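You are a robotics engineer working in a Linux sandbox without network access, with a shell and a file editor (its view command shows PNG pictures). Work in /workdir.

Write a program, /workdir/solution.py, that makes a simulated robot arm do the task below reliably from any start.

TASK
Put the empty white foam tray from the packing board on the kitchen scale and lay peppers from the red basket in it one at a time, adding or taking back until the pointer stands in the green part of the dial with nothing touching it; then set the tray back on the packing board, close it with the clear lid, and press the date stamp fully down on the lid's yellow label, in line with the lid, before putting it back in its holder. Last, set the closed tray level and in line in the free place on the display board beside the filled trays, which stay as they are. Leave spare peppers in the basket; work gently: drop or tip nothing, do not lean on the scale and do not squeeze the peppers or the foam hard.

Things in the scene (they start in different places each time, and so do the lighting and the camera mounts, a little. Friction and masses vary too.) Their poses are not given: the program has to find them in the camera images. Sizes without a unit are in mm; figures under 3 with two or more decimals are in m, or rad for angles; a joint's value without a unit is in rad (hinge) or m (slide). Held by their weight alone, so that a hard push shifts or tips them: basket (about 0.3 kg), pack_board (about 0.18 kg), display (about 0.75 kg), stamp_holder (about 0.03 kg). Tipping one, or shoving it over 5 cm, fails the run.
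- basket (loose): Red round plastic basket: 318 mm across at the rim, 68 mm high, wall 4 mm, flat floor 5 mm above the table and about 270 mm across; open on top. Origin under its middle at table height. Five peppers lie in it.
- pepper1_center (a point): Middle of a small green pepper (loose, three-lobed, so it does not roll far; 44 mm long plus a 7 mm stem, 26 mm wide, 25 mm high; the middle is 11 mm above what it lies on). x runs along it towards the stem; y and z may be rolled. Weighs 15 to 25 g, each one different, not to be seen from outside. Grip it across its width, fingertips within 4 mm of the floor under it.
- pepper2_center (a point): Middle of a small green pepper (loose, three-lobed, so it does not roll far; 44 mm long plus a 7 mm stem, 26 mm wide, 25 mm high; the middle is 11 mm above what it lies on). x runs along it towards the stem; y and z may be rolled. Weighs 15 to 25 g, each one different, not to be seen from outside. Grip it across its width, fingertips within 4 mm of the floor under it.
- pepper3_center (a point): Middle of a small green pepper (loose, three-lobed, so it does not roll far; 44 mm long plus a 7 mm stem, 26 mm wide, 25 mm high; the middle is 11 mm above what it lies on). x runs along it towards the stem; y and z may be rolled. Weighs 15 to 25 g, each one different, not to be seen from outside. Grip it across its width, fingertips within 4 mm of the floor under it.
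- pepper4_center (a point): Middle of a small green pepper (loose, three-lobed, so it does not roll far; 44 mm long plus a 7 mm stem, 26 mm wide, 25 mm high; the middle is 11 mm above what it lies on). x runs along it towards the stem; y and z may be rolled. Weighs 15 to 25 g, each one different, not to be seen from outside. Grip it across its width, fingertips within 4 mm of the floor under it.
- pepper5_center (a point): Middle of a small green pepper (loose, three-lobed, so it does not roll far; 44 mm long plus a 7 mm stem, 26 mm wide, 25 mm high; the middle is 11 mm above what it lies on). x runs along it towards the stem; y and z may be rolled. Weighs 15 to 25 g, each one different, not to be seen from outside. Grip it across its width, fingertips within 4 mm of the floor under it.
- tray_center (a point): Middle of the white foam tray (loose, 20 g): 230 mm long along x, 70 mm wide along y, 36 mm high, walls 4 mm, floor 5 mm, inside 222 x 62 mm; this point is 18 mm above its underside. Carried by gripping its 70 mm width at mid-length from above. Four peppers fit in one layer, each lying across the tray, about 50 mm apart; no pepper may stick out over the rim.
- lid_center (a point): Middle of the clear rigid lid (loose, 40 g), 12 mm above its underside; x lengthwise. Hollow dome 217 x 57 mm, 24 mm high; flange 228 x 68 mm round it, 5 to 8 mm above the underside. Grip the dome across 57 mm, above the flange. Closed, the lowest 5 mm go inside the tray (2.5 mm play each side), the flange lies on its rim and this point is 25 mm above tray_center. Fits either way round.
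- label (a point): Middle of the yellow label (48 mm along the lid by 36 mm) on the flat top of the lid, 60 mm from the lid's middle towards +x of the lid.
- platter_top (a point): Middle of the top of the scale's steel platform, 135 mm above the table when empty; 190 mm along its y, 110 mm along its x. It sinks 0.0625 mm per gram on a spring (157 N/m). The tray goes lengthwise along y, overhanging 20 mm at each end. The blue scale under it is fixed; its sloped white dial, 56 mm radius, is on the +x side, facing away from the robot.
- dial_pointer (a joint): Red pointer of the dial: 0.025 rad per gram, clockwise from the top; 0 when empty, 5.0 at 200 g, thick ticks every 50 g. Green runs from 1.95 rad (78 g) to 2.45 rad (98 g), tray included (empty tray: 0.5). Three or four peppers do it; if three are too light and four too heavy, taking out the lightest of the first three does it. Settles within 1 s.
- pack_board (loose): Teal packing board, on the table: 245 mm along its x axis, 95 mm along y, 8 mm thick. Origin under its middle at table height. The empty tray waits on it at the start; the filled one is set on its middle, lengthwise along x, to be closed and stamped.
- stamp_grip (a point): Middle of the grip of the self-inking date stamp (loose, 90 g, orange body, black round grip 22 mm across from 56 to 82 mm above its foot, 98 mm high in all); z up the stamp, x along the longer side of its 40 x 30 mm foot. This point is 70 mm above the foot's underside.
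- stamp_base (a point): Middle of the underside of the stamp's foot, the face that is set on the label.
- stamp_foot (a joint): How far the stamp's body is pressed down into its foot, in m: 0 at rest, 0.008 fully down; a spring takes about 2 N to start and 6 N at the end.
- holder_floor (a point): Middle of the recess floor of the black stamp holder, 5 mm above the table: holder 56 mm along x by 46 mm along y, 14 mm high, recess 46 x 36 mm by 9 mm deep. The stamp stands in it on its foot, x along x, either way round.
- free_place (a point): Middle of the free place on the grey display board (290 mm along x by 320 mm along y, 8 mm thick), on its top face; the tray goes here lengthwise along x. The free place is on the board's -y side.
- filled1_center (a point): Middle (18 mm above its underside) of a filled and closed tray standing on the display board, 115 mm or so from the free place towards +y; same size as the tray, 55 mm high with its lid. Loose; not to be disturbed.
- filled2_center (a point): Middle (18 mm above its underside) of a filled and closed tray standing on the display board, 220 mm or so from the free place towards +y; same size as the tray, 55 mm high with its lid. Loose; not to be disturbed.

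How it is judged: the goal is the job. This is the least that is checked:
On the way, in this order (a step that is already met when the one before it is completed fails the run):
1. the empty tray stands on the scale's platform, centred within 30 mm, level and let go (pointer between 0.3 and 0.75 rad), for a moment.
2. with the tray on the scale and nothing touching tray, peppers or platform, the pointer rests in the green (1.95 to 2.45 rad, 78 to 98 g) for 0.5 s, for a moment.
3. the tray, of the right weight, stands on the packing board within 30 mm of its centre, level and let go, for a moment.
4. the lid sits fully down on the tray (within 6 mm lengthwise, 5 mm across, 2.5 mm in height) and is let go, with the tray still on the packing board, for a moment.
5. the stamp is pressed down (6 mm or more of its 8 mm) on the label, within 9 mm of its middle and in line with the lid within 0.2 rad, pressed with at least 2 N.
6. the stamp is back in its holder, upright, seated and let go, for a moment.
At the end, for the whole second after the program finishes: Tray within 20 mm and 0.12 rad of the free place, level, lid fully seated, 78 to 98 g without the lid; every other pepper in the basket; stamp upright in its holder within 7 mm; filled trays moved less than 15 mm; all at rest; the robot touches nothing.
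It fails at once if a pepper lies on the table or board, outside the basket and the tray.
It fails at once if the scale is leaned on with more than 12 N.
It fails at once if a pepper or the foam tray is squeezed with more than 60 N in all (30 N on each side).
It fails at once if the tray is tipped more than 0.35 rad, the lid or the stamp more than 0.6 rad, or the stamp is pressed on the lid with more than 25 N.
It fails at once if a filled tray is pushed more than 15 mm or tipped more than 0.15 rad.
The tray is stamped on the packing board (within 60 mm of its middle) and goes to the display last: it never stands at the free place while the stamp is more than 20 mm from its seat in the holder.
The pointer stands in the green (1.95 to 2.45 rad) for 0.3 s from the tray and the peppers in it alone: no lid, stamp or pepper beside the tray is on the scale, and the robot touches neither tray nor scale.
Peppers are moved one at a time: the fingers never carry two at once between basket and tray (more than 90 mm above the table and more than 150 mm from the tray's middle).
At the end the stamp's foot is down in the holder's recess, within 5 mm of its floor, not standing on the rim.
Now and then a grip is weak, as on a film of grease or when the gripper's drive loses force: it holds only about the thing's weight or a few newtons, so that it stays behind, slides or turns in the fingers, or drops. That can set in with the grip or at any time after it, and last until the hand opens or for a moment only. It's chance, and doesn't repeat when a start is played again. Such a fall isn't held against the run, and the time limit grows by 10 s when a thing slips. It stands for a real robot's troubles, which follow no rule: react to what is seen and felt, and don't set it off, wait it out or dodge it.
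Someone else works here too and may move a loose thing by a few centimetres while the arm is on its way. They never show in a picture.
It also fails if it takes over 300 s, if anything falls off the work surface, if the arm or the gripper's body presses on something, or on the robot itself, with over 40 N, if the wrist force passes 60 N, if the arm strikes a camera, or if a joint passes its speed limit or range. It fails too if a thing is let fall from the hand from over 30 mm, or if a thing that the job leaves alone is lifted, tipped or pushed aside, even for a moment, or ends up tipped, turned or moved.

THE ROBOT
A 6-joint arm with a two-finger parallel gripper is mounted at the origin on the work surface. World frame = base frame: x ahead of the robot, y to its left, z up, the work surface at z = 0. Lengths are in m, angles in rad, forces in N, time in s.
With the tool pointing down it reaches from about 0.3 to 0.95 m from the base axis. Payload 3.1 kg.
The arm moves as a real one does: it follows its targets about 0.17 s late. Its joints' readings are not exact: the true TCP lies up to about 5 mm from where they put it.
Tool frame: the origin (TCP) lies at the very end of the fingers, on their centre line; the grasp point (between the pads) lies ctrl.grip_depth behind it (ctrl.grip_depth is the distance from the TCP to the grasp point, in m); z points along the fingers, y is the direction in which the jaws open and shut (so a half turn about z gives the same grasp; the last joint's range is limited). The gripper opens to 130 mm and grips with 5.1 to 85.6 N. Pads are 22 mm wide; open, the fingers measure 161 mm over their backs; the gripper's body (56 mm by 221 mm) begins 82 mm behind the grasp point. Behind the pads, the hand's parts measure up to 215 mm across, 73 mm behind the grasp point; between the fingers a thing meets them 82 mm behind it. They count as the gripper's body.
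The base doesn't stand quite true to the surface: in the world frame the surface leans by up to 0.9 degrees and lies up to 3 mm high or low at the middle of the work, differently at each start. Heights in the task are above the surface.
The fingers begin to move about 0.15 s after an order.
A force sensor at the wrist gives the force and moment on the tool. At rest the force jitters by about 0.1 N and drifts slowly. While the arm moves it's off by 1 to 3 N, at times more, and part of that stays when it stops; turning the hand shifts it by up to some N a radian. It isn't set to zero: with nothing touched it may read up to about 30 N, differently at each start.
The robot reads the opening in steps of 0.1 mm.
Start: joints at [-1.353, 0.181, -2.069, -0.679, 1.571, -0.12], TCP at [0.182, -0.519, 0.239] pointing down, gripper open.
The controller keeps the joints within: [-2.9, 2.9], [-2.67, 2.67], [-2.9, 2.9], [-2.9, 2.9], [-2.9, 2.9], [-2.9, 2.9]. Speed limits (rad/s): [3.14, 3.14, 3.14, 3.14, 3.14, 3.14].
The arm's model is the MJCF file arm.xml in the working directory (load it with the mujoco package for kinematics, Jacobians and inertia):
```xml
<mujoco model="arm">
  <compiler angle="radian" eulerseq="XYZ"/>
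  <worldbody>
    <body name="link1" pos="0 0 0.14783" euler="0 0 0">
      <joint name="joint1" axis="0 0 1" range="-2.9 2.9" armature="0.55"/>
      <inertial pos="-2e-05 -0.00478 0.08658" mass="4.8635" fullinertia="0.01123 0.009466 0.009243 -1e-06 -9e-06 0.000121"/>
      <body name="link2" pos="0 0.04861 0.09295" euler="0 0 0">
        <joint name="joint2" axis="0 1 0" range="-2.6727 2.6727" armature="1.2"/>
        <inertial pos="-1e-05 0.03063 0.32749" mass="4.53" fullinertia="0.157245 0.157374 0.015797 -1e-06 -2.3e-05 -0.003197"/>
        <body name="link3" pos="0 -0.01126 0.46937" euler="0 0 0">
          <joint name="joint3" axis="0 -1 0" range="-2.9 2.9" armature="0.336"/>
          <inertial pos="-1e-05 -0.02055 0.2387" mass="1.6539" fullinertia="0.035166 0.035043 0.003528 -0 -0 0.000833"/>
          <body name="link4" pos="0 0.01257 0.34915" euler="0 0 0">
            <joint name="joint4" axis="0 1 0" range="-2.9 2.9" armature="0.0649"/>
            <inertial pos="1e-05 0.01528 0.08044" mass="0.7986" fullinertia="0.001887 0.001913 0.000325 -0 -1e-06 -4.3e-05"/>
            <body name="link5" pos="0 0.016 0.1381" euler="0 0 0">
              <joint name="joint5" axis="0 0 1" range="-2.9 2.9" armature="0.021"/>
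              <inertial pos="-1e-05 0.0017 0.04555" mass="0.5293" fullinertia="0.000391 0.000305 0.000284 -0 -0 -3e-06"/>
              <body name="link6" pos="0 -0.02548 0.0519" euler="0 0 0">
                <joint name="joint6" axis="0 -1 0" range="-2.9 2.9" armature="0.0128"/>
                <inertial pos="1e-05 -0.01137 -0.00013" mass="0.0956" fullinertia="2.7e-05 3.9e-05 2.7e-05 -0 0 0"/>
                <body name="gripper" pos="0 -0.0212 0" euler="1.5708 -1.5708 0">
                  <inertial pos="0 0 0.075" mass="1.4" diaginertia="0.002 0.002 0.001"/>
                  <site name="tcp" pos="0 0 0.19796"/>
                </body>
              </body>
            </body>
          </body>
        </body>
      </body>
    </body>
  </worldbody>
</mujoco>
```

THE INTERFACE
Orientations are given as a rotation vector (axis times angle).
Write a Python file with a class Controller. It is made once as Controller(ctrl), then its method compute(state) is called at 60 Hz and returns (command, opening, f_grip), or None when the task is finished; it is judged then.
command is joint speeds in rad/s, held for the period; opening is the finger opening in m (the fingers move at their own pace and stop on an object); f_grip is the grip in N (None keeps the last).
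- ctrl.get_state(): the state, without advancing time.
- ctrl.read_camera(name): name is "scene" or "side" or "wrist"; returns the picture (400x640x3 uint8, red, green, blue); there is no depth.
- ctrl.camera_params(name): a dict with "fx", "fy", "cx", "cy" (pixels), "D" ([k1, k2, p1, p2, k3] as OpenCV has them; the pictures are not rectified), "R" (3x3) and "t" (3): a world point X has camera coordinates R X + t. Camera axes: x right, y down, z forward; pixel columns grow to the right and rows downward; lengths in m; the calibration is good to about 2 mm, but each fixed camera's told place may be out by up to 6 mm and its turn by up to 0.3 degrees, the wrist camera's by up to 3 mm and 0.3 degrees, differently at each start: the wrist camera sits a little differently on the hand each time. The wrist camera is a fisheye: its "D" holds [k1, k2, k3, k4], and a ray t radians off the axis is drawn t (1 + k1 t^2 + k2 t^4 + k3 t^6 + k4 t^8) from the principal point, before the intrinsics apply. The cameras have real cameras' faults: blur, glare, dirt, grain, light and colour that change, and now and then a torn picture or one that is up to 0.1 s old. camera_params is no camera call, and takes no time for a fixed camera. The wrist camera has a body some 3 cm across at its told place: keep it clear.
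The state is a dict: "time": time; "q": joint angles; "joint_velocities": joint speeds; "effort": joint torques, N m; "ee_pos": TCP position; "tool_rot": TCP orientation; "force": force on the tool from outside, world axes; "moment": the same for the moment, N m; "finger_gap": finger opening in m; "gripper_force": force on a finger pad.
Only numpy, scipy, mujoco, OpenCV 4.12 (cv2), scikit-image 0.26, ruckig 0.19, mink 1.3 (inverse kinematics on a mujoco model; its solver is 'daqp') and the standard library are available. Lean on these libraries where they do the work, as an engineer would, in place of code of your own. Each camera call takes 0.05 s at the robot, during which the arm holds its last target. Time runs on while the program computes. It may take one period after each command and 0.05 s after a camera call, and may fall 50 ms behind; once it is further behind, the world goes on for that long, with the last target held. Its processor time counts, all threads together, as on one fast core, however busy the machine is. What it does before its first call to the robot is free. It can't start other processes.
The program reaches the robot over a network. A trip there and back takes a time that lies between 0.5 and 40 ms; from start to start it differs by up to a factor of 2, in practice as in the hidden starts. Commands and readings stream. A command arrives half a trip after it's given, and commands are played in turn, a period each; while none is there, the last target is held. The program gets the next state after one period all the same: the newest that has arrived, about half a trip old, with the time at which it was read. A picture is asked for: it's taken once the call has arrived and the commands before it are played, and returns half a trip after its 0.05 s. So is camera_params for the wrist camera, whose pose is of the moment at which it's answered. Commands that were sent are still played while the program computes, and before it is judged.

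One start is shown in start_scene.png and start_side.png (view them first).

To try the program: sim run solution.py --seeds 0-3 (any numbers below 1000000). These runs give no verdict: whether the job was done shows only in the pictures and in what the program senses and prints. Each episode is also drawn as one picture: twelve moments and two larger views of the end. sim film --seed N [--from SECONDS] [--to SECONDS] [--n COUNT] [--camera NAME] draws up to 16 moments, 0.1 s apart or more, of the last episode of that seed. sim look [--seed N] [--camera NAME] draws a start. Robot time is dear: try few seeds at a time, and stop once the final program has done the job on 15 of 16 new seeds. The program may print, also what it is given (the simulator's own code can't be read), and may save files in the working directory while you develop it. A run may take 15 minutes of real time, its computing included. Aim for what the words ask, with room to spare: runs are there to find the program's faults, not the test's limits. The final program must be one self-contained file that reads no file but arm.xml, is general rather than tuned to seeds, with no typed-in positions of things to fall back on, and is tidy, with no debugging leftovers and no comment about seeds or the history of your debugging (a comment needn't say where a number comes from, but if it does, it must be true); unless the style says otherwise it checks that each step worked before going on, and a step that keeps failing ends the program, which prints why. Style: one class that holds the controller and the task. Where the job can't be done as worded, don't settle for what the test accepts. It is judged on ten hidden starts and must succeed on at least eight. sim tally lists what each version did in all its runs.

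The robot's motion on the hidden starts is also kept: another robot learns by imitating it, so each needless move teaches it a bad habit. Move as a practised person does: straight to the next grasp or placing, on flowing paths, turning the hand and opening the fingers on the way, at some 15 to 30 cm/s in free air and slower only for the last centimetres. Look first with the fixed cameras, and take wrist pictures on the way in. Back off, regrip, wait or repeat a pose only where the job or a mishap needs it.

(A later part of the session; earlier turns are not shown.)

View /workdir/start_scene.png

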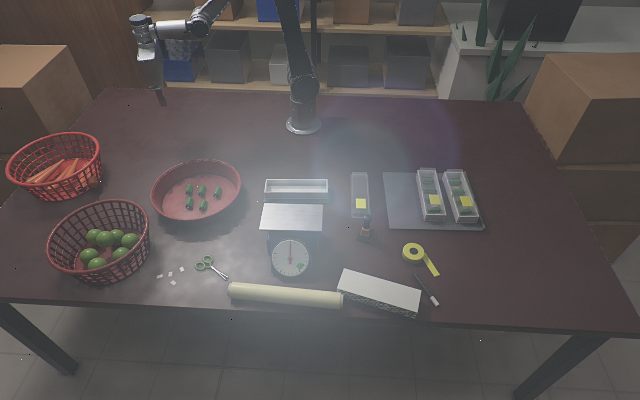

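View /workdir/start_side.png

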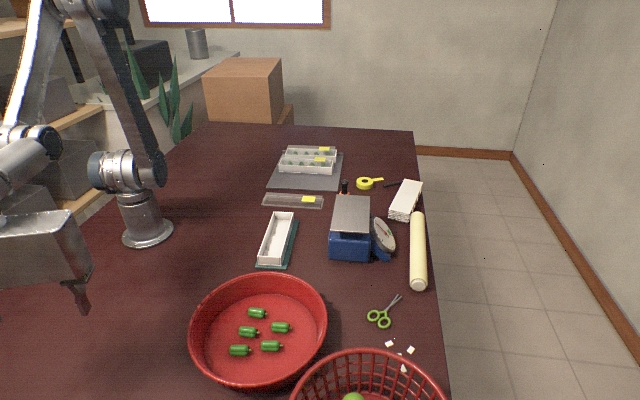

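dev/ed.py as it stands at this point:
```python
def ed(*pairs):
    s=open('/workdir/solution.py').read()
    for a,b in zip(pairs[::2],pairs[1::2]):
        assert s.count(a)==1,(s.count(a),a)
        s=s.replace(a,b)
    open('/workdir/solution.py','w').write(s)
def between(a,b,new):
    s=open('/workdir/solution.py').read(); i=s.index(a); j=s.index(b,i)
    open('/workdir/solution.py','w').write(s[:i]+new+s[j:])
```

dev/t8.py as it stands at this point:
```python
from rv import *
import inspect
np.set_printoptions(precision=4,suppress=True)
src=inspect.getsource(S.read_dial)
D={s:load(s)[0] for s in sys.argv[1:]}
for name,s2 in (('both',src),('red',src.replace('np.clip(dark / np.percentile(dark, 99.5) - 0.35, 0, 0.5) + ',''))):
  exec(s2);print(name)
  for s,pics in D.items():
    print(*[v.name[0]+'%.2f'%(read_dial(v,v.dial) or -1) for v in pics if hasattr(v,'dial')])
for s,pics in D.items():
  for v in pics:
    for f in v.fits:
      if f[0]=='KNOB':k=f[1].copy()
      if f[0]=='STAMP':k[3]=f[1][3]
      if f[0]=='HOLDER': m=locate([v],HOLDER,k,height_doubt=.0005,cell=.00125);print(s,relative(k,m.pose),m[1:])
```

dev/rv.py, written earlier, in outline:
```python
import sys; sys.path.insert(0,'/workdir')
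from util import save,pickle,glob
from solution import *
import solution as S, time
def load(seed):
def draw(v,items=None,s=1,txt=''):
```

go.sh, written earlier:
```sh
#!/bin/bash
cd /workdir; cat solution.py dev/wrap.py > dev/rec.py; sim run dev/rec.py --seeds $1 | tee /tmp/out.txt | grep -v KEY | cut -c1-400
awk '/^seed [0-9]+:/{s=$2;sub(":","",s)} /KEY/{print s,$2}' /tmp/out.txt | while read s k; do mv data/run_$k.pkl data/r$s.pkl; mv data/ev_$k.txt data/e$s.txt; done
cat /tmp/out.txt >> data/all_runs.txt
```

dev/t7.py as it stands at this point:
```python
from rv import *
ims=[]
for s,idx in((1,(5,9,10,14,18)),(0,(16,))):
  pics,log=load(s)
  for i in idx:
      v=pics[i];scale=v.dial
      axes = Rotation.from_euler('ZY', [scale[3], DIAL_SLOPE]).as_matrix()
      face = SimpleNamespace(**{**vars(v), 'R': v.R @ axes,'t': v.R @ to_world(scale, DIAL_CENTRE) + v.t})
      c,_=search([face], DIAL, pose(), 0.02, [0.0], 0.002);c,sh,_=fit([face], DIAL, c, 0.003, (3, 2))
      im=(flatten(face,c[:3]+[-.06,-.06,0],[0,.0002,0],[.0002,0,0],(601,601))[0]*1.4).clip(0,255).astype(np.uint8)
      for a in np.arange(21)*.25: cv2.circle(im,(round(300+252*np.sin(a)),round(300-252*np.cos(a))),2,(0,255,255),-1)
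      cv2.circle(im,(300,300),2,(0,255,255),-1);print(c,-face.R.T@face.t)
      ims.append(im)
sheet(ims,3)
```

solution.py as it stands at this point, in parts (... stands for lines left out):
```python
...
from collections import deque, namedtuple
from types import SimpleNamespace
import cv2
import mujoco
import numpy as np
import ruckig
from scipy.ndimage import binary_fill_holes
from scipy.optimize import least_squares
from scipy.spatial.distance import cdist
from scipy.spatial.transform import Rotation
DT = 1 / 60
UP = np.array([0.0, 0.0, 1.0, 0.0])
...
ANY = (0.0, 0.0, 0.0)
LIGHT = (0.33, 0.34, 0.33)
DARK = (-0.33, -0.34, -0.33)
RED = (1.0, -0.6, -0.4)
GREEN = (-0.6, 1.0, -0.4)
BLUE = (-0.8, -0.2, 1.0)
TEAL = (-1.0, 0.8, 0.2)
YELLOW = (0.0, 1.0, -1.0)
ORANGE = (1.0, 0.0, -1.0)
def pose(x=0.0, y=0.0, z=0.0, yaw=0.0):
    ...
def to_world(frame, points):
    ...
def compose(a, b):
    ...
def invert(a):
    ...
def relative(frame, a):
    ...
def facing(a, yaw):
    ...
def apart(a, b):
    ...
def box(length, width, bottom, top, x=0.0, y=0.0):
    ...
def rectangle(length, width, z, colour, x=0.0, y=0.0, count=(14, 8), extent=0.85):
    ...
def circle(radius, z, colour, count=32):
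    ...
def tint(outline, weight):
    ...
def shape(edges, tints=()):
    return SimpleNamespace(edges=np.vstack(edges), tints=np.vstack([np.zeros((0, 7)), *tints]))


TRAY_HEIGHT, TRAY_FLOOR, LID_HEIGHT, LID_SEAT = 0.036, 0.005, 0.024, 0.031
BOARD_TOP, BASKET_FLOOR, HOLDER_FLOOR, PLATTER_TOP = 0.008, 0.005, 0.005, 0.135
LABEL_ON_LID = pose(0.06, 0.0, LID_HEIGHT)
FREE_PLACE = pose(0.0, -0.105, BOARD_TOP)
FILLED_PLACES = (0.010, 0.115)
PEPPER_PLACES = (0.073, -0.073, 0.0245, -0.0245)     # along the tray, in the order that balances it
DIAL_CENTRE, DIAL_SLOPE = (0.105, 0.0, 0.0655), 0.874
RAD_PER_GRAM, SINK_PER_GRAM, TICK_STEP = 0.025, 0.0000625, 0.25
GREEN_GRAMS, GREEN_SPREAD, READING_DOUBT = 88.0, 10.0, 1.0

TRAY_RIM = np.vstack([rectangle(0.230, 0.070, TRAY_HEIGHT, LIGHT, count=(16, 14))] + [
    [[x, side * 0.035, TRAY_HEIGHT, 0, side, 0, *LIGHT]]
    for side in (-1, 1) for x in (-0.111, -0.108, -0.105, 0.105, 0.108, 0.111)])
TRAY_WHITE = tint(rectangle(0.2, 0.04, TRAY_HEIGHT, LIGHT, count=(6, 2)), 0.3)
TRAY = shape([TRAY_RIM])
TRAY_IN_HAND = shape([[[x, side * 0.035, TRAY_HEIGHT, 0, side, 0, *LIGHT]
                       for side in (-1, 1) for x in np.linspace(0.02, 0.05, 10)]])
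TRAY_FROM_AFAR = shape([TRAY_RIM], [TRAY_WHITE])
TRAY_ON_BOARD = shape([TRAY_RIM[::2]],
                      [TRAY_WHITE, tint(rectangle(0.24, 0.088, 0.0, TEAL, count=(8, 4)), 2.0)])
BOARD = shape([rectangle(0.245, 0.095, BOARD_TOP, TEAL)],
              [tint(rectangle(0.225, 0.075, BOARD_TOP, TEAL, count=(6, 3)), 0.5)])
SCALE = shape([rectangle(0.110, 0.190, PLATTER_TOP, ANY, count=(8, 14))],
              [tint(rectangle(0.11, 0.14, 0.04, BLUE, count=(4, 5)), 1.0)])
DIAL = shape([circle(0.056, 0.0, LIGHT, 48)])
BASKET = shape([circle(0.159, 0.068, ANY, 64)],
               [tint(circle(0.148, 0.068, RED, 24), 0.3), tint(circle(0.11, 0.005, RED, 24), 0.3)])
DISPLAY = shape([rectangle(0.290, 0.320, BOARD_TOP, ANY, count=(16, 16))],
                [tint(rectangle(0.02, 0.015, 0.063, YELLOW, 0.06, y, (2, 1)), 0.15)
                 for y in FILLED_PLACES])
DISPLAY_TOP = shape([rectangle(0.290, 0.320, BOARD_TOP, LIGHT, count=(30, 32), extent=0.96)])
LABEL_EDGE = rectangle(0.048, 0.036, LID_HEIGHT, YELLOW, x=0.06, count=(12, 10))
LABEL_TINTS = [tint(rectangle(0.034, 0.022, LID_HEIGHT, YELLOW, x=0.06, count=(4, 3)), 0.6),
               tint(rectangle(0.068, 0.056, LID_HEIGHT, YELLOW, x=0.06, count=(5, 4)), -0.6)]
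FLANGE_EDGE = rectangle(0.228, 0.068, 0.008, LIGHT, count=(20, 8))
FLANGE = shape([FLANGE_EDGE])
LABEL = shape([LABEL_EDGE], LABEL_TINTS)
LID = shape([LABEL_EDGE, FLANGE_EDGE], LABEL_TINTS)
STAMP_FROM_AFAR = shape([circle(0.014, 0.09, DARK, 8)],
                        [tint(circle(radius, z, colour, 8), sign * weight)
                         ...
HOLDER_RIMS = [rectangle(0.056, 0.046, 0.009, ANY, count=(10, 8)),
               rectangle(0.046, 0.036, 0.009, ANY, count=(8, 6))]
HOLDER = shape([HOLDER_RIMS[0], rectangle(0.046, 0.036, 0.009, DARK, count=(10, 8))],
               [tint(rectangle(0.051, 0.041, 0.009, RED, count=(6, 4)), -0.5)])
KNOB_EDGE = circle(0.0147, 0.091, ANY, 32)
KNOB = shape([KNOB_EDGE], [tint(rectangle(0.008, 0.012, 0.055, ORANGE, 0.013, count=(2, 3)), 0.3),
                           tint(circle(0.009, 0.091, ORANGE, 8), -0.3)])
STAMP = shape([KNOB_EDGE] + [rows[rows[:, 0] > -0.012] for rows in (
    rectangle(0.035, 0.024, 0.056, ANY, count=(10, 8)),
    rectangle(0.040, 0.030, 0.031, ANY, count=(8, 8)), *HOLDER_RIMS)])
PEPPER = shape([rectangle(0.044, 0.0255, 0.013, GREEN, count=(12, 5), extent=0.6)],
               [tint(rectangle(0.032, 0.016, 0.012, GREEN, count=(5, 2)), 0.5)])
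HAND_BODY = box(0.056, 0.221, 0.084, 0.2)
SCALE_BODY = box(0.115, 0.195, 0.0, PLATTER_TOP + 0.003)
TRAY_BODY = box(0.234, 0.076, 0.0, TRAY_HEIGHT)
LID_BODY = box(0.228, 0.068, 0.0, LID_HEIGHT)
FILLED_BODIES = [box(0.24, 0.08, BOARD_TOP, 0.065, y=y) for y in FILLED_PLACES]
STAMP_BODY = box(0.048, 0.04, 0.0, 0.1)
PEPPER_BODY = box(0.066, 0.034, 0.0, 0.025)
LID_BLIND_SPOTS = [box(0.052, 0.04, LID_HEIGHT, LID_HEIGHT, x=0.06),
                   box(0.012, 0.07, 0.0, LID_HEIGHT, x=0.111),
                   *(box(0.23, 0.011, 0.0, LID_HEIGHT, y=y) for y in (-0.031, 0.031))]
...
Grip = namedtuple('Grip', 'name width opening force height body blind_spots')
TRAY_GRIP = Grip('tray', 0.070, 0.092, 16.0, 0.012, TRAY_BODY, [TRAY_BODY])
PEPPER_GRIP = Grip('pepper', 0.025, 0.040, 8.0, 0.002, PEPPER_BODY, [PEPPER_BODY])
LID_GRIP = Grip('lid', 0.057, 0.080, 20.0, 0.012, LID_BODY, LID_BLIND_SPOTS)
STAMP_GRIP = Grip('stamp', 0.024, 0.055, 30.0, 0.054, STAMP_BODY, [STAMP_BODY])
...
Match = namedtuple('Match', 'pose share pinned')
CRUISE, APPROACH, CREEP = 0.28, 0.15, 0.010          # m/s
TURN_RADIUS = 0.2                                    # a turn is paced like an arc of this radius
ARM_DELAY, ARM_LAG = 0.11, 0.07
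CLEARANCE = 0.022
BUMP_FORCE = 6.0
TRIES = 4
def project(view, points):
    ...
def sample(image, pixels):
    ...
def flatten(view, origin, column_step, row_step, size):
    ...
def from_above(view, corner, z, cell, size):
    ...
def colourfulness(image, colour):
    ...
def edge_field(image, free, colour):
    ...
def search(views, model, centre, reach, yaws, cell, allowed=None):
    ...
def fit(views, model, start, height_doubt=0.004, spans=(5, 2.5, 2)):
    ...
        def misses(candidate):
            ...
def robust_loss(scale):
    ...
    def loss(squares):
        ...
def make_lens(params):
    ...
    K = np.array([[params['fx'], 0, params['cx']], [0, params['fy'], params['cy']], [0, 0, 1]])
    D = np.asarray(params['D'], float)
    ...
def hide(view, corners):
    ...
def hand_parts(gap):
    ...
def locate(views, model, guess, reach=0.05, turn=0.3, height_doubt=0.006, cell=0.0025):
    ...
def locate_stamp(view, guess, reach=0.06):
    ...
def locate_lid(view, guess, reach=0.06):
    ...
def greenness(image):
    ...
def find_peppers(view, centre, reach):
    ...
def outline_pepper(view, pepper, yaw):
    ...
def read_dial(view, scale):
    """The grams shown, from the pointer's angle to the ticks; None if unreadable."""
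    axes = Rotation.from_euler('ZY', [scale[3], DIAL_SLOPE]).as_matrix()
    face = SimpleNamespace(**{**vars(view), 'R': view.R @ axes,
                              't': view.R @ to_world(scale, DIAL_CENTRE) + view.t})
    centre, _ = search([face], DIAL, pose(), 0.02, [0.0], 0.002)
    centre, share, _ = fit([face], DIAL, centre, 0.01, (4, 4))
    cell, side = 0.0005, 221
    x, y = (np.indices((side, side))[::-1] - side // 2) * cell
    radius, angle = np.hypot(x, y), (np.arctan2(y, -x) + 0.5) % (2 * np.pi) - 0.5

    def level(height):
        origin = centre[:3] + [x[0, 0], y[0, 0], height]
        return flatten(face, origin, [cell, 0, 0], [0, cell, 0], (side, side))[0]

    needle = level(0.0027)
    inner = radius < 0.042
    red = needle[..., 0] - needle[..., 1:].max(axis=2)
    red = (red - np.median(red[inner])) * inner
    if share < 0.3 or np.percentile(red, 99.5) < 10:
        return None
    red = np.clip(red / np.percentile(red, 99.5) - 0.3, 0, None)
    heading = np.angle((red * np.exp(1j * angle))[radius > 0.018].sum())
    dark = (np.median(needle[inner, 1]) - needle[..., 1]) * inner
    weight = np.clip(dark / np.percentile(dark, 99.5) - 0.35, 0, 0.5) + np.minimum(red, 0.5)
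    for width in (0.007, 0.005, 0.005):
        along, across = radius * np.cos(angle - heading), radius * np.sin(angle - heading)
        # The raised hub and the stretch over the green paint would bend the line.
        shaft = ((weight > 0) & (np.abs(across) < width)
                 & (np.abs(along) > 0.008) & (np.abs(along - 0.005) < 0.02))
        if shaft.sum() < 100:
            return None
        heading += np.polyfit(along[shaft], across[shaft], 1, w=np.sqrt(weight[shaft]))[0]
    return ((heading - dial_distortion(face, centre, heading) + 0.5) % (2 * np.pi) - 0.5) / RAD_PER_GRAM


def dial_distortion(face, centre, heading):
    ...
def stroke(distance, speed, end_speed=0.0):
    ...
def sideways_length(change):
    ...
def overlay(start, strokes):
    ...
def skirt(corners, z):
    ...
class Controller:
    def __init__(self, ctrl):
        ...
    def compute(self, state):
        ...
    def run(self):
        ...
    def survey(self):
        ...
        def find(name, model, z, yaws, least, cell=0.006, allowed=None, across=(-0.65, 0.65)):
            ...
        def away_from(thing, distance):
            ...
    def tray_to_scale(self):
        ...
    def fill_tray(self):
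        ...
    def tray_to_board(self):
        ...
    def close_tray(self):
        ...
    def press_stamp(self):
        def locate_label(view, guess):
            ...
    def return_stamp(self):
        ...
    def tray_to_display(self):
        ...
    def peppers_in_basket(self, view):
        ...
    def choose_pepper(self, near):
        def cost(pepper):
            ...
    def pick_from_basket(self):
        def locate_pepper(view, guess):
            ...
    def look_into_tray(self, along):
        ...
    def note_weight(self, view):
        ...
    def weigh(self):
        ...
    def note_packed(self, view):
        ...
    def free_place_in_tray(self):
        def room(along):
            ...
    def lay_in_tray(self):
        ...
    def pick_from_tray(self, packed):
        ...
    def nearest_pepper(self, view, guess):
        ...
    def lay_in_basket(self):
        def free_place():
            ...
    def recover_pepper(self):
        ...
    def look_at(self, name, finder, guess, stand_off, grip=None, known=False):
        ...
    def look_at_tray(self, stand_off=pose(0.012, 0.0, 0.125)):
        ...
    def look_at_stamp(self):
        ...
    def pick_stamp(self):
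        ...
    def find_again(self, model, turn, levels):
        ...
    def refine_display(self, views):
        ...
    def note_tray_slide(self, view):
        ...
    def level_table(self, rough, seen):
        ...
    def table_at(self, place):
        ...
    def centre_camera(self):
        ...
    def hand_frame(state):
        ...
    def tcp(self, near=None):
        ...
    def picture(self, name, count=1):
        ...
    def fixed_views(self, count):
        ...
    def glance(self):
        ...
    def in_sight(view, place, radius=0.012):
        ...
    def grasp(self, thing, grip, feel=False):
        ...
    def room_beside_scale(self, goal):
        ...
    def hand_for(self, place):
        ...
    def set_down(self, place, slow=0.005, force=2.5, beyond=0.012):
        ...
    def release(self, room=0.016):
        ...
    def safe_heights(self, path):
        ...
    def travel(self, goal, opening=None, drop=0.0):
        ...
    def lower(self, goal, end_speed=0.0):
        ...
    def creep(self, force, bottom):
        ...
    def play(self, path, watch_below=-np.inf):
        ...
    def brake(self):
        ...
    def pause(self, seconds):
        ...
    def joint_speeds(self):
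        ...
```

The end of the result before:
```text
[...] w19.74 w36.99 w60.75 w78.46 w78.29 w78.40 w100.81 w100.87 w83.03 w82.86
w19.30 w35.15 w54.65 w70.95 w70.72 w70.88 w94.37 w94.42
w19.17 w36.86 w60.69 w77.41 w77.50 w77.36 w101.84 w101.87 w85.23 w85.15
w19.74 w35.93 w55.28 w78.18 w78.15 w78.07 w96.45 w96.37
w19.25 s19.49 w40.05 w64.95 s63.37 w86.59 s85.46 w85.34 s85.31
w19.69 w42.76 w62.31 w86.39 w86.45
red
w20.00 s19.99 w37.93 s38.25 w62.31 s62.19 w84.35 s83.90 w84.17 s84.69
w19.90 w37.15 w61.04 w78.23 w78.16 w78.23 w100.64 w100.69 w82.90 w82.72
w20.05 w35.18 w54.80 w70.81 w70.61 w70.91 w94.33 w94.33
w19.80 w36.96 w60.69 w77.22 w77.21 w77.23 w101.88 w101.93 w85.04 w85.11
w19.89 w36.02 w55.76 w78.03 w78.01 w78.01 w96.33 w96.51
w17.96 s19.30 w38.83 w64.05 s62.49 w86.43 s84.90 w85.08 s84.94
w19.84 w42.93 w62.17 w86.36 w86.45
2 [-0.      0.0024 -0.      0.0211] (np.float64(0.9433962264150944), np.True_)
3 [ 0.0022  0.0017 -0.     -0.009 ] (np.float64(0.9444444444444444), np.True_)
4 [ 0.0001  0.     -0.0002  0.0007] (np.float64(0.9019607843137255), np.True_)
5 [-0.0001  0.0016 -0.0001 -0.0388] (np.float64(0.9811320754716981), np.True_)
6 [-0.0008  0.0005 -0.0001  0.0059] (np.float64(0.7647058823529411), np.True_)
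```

```bash
cd /workdir/dev; sed -i 's/for s,idx in.*/for s,idx in((5,(6,9,11,13,15,14)),):/; s/0.003, (3, 2)/0.01,(4,4)/' t7.py; python t7.py; grep -E "fit (TRAY|SCALE) " ../data/e5.txt | head -8
```

View /workdir/pics/a.png

```text
[0.0037 0.0077 0.0004 0.0004] [-0.2619 -0.0788  0.1731]
[ 0.0023  0.0069  0.0021 -0.001 ] [-0.26    0.0717  0.1733]
[ 0.0044  0.0073 -0.0001  0.0002] [-0.2582 -0.0275  0.1729]
[ 0.004   0.0072  0.0003 -0.0001] [-0.258  -0.0248  0.1735]
[0.0034 0.007  0.0007 0.    ] [-0.2594 -0.0248  0.1748]
[-0.0012  0.0009  0.0071 -0.0007] [-0.3335  0.0578  1.1318]
  0.03   fit SCALE pic 1 [ 0.6794  0.0346 -0.0027  0.0852] 0.91 [56. 24.]
  3.56   fit TRAY pic 2 [ 0.441   0.0129  0.005  -1.7054] 1.00 [14. 32.]
  5.09   fit TRAY pic 3 [ 0.4399  0.013   0.0041 -1.7058] 1.00 [ 0. 16.]
 14.04   fit TRAY pic 6 [ 0.6807  0.0398  0.1316 -1.4842] 0.91 [22. 29.]
 21.13   fit TRAY pic 9 [ 0.6818  0.0374  0.1302 -1.4849] 0.86 [23. 26.]
 28.48   fit TRAY pic 11 [ 0.6811  0.0383  0.1307 -1.4788] 0.91 [27. 22.]
 30.68   fit TRAY pic 13 [ 0.6812  0.0384  0.1292 -1.4783] 0.87 [28. 26.]
 33.27   fit TRAY pic 17 [ 0.6796  0.0349  0.1278 -1.4817] 0.96 [14. 30.]
```

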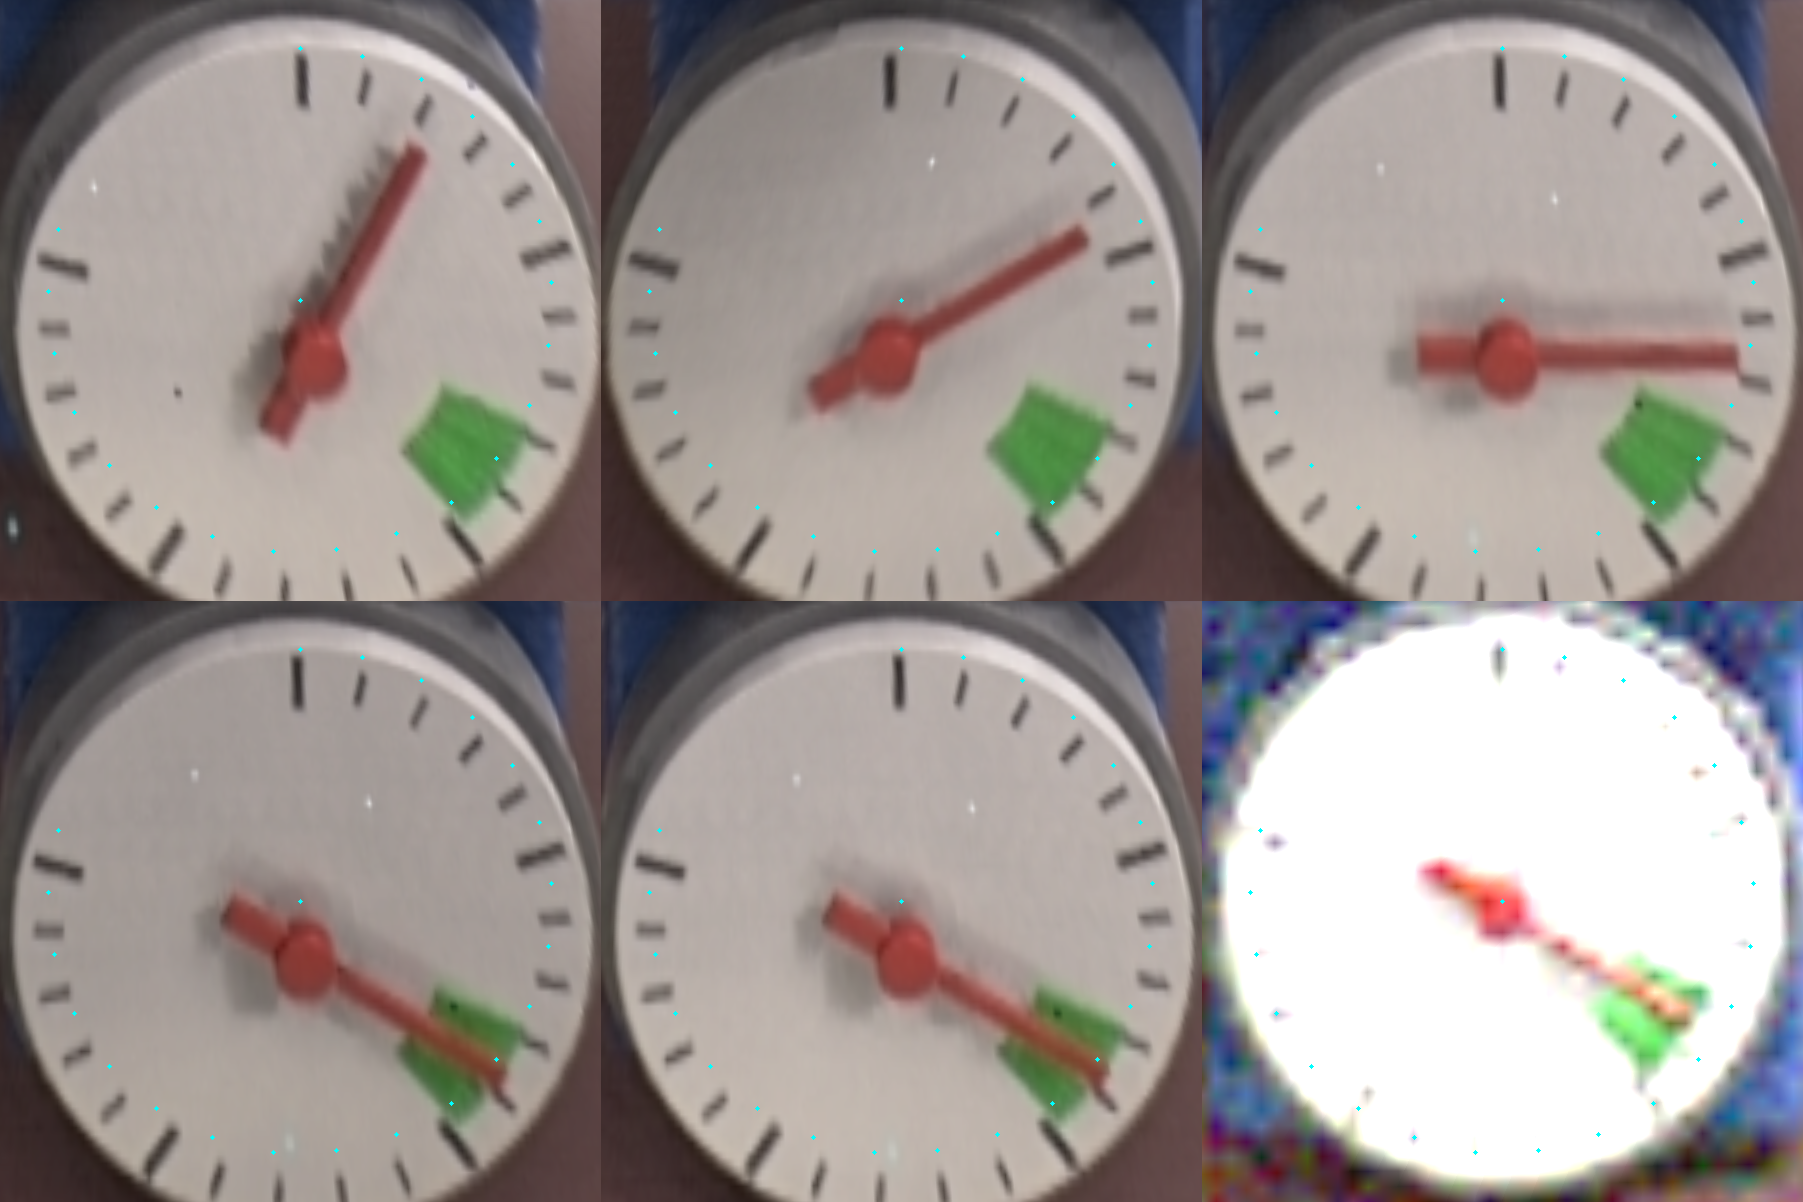

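```bash
cd /workdir/dev; python - <<'E'
from ed import *
ed("DIAL = shape([circle(0.056, 0.0, LIGHT, 48)])","DIAL = shape([row for row in circle(0.056, 0.0, LIGHT, 72) if row[0] > -0.012])   # without its top rim",
"0.01, (4, 4))","0.004, (4, 2))","if share < 0.3 or np.percentile","if share < 0.6 or np.percentile",
"""    dark = (np.median(needle[inner, 1]) - needle[..., 1]) * inner
    weight = np.clip(dark / np.percentile(dark, 99.5) - 0.35, 0, 0.5) + np.minimum(red, 0.5)
""","","- 0.3, 0, None)\n    heading","- 0.3, 0, 0.5)\n    heading","((weight > 0)","((red > 0)","weight[shaft]","red[shaft]")
E
python t8.py 0 1 2 3 4 5 6 | head -8
cat > sp.py <<'E'
from rv import *
pics,log=load(sys.argv[1]);T=np.array([l['time'] for l in log]);P=np.array([l['ee_pos'] for l in log]);F=np.array([l['force'][2] for l in log])
t=np.arange(0,T[-1],.05);Q=np.stack([np.interp(t,T,P[:,k]) for k in range(3)],1);v=np.linalg.norm(np.gradient(Q,t,axis=0),axis=1)
im=np.full((1100,1800,3),255,np.uint8);k=1780/T[-1]
def pl(x,y,c):cv2.polylines(im,[np.int32(np.c_[x,y])],False,c,1,cv2.LINE_AA)
for y in(0,.15,.3):pl([0,1800],[400-y*1000]*2,(200,200,200))
for s in range(0,int(T[-1]),5):cv2.putText(im,str(s),(int(s*k),420),0,.5,(0,0,0))
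pl(t*k,400-v*1000,(255,0,0));pl(t*k,400-Q[:,2]*1000,(0,0,255));pl(T*k,540-(F-np.median(F))*6,(0,130,0))
pl(900+Q[:,1]*1500,1080-Q[:,2]*1500,(0,0,0));save('b',im);print('still share',(v<.005).mean(),'max',v.max())
E
python sp.py 5
cat > sm.sh <<'E'
for s in $@; do echo == $s; grep -E " DIAL [0-9N]" ../data/e$s.txt | awk '{printf "%s ",$3}'; echo; grep creep ../data/e$s.txt | sed 's/.*)) //' | awk '{printf "%s%s ",substr($1,1,1),$3}'; echo; grep " held" ../data/e$s.txt | sed 's/.*gap //' | awk '{printf "%.1f/%s ",$1*1000,$3}'; echo;  grep -E "fit (TRAY|LID|LABEL|KNOB|HOLDER|BOARD|DISPLAY_TOP) " ../data/e$s.txt | sed 's/.*fit \([A-Z_]*\) pic \([0-9]*\) \[.*\] \([0-9.]*\) \[.*/\1#\2:\3/' | tr '\n' ' '; echo; done
E
./go.sh 7-10; bash sm.sh 7 8 9 10
```

View /workdir/pics/b.png

```text
both
w19.82 s19.94 w37.84 s38.26 w62.27 s62.18 w84.27 s83.90 w84.11 s84.66
w19.90 w37.14 w61.01 w78.23 w78.14 w78.18 w100.65 w100.69 w82.90 w82.70
w20.01 w35.18 w54.56 w70.49 w70.33 w70.54 w94.27 w94.26
w19.50 w36.64 w59.85 w76.53 w76.50 w76.59 w101.67 w101.71 w84.51 w84.53
w19.87 w36.01 w55.64 w77.99 w77.95 w77.96 w96.32 w96.51
w20.12 s19.19 w41.67 w62.79 s62.51 w84.29 s84.92 w84.25 s84.98
w19.86 w42.92 w62.15 w86.36 w86.44
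still share 0.12235979606700656 max 0.3728760987630441
seed 7: ran (78.65 s, 0.52 s of it while the program computed)
  peaks (forces smoothed over 0.04 s; joint_speed as a share of its limit): {'wrist_N': 12.35, 'joint_speed': 0.54}
  printed:
    Done: 88.7 g with 4 peppers, closed, stamped and on display.
seed 8: ran (87.32 s, 0.55 s of it while the program computed)
  peaks (forces smoothed over 0.04 s; joint_speed as a share of its limit): {'wrist_N': 14.25, 'joint_speed': 0.58}; upsets: ['lid was moved 16 mm at 46.8 s']
  printed:
    55.0 s, closing the tray: the lid is not down in the tray
    Done: 93.9 g with 4 peppers, closed, stamped and on display.
seed 9: ran (81.41 s, 0.38 s of it while the program computed)
  peaks (forces smoothed over 0.04 s; joint_speed as a share of its limit): {'wrist_N': 11.88, 'joint_speed': 0.59}; upsets: ['lid was moved 22 mm at 49.0 s']
  printed:
    Done: 95.9 g with 4 peppers, closed, stamped and on display.
seed 10: ran (69.55 s, 0.48 s of it while the program computed)
  peaks (forces smoothed over 0.04 s; joint_speed as a share of its limit): {'wrist_N': 14.54, 'joint_speed': 0.48}
  printed:
    Done: 85.3 g with 3 peppers, closed, stamped and on display.
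seed 7 drawn, picture: /workdir/pics/film_27_7.png
seed 8 drawn, picture: /workdir/pics/film_27_8.png
seed 9 drawn, picture: /workdir/pics/film_27_9.png
seed 10 drawn, picture: /workdir/pics/film_27_10.png
4 run
== 7
19.64 38.81 55.10 72.37 72.56 72.64 88.74 88.75 
T6.0 T3.7 T7.0 T14.5 T12.0 T4.0 
69.9/16.0 24.9/8.0 25.2/7.8 25.2/8.0 24.9/8.0 70.1/16.0 56.8/20.0 22.0/28.7 69.9/16.0 
LID#1:0.91 TRAY#2:1.00 TRAY#3:1.00 TRAY#6:0.64 TRAY#8:0.56 TRAY#10:0.70 TRAY#11:0.94 TRAY#14:0.93 TRAY#15:0.94 TRAY#17:1.00 BOARD#17:0.97 LID#18:0.79 LID#18:0.72 TRAY#19:1.00 LABEL#19:1.00 TRAY#20:1.00 LABEL#20:0.75 KNOB#21:0.97 LABEL#22:1.00 HOLDER#23:1.00 TRAY#24:1.00 DISPLAY_TOP#24:0.86 TRAY#27:1.00 DISPLAY_TOP#27:0.96 
== 8
19.52 41.96 59.39 78.26 78.23 78.06 93.94 93.88 
T5.1 T4.3 T7.7 T6.2 T12.6 T12.0 T5.1 
69.9/16.0 24.9/8.0 25.0/7.9 25.0/8.0 25.0/8.0 69.9/16.0 56.8/20.0 55.9/19.9 23.7/28.5 69.9/16.0 
LID#1:0.87 TRAY#2:1.00 TRAY#3:1.00 TRAY#6:0.93 TRAY#8:0.98 TRAY#10:0.93 TRAY#11:0.97 TRAY#14:0.92 TRAY#15:0.94 TRAY#17:1.00 BOARD#17:0.97 LID#18:0.80 LID#18:0.74 TRAY#19:0.69 LABEL#19:1.00 TRAY#20:1.00 LABEL#20:0.57 LID#21:0.70 LID#21:0.70 TRAY#22:1.00 LABEL#22:0.86 TRAY#23:1.00 LABEL#23:0.59 KNOB#24:0.96 KNOB#25:0.84 LABEL#26:0.39 LABEL#27:0.34 HOLDER#28:0.75 TRAY#29:1.00 DISPLAY_TOP#29:0.94 TRAY#32:0.93 DISPLAY_TOP#32:0.98 
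== 9
19.81 41.23 56.46 77.08 77.05 77.14 95.85 95.87 
T3.6 T4.5 T8.2 T12.3 T15.5 T7.0 
69.9/16.0 24.9/8.0 25.0/8.0 24.9/8.0 25.0/8.0 69.9/16.0 56.8/20.0 22.7/28.1 69.9/16.0 
LID#1:0.87 TRAY#2:1.00 TRAY#3:1.00 TRAY#6:0.98 TRAY#8:0.96 TRAY#10:0.97 TRAY#11:0.98 TRAY#14:0.93 TRAY#15:1.00 TRAY#17:1.00 BOARD#17:0.91 LID#18:1.00 LID#18:1.00 TRAY#19:1.00 LABEL#19:1.00 TRAY#20:1.00 LABEL#20:0.70 KNOB#21:0.97 LABEL#22:0.65 HOLDER#23:0.92 TRAY#24:1.00 DISPLAY_TOP#24:0.94 TRAY#27:1.00 DISPLAY_TOP#27:0.96 
== 10
19.92 42.99 67.08 85.66 85.19 85.34 
T3.8 T5.1 T8.1 T14.3 T12.2 T2.8 
69.9/16.0 24.7/8.0 25.0/7.9 24.9/8.0 69.9/16.0 56.9/20.0 21.7/28.2 69.9/16.0 
LID#1:0.82 TRAY#2:1.00 TRAY#3:1.00 TRAY#6:0.98 TRAY#8:0.93 TRAY#10:0.96 TRAY#11:1.00 TRAY#14:1.00 BOARD#14:0.94 LID#15:0.98 LID#15:0.98 TRAY#16:1.00 LABEL#16:1.00 TRAY#17:1.00 LABEL#17:1.00 KNOB#18:0.91 LABEL#19:0.97 HOLDER#20:0.86 TRAY#21:1.00 DISPLAY_TOP#21:0.94 TRAY#24:1.00 DISPLAY_TOP#24:1.00
```

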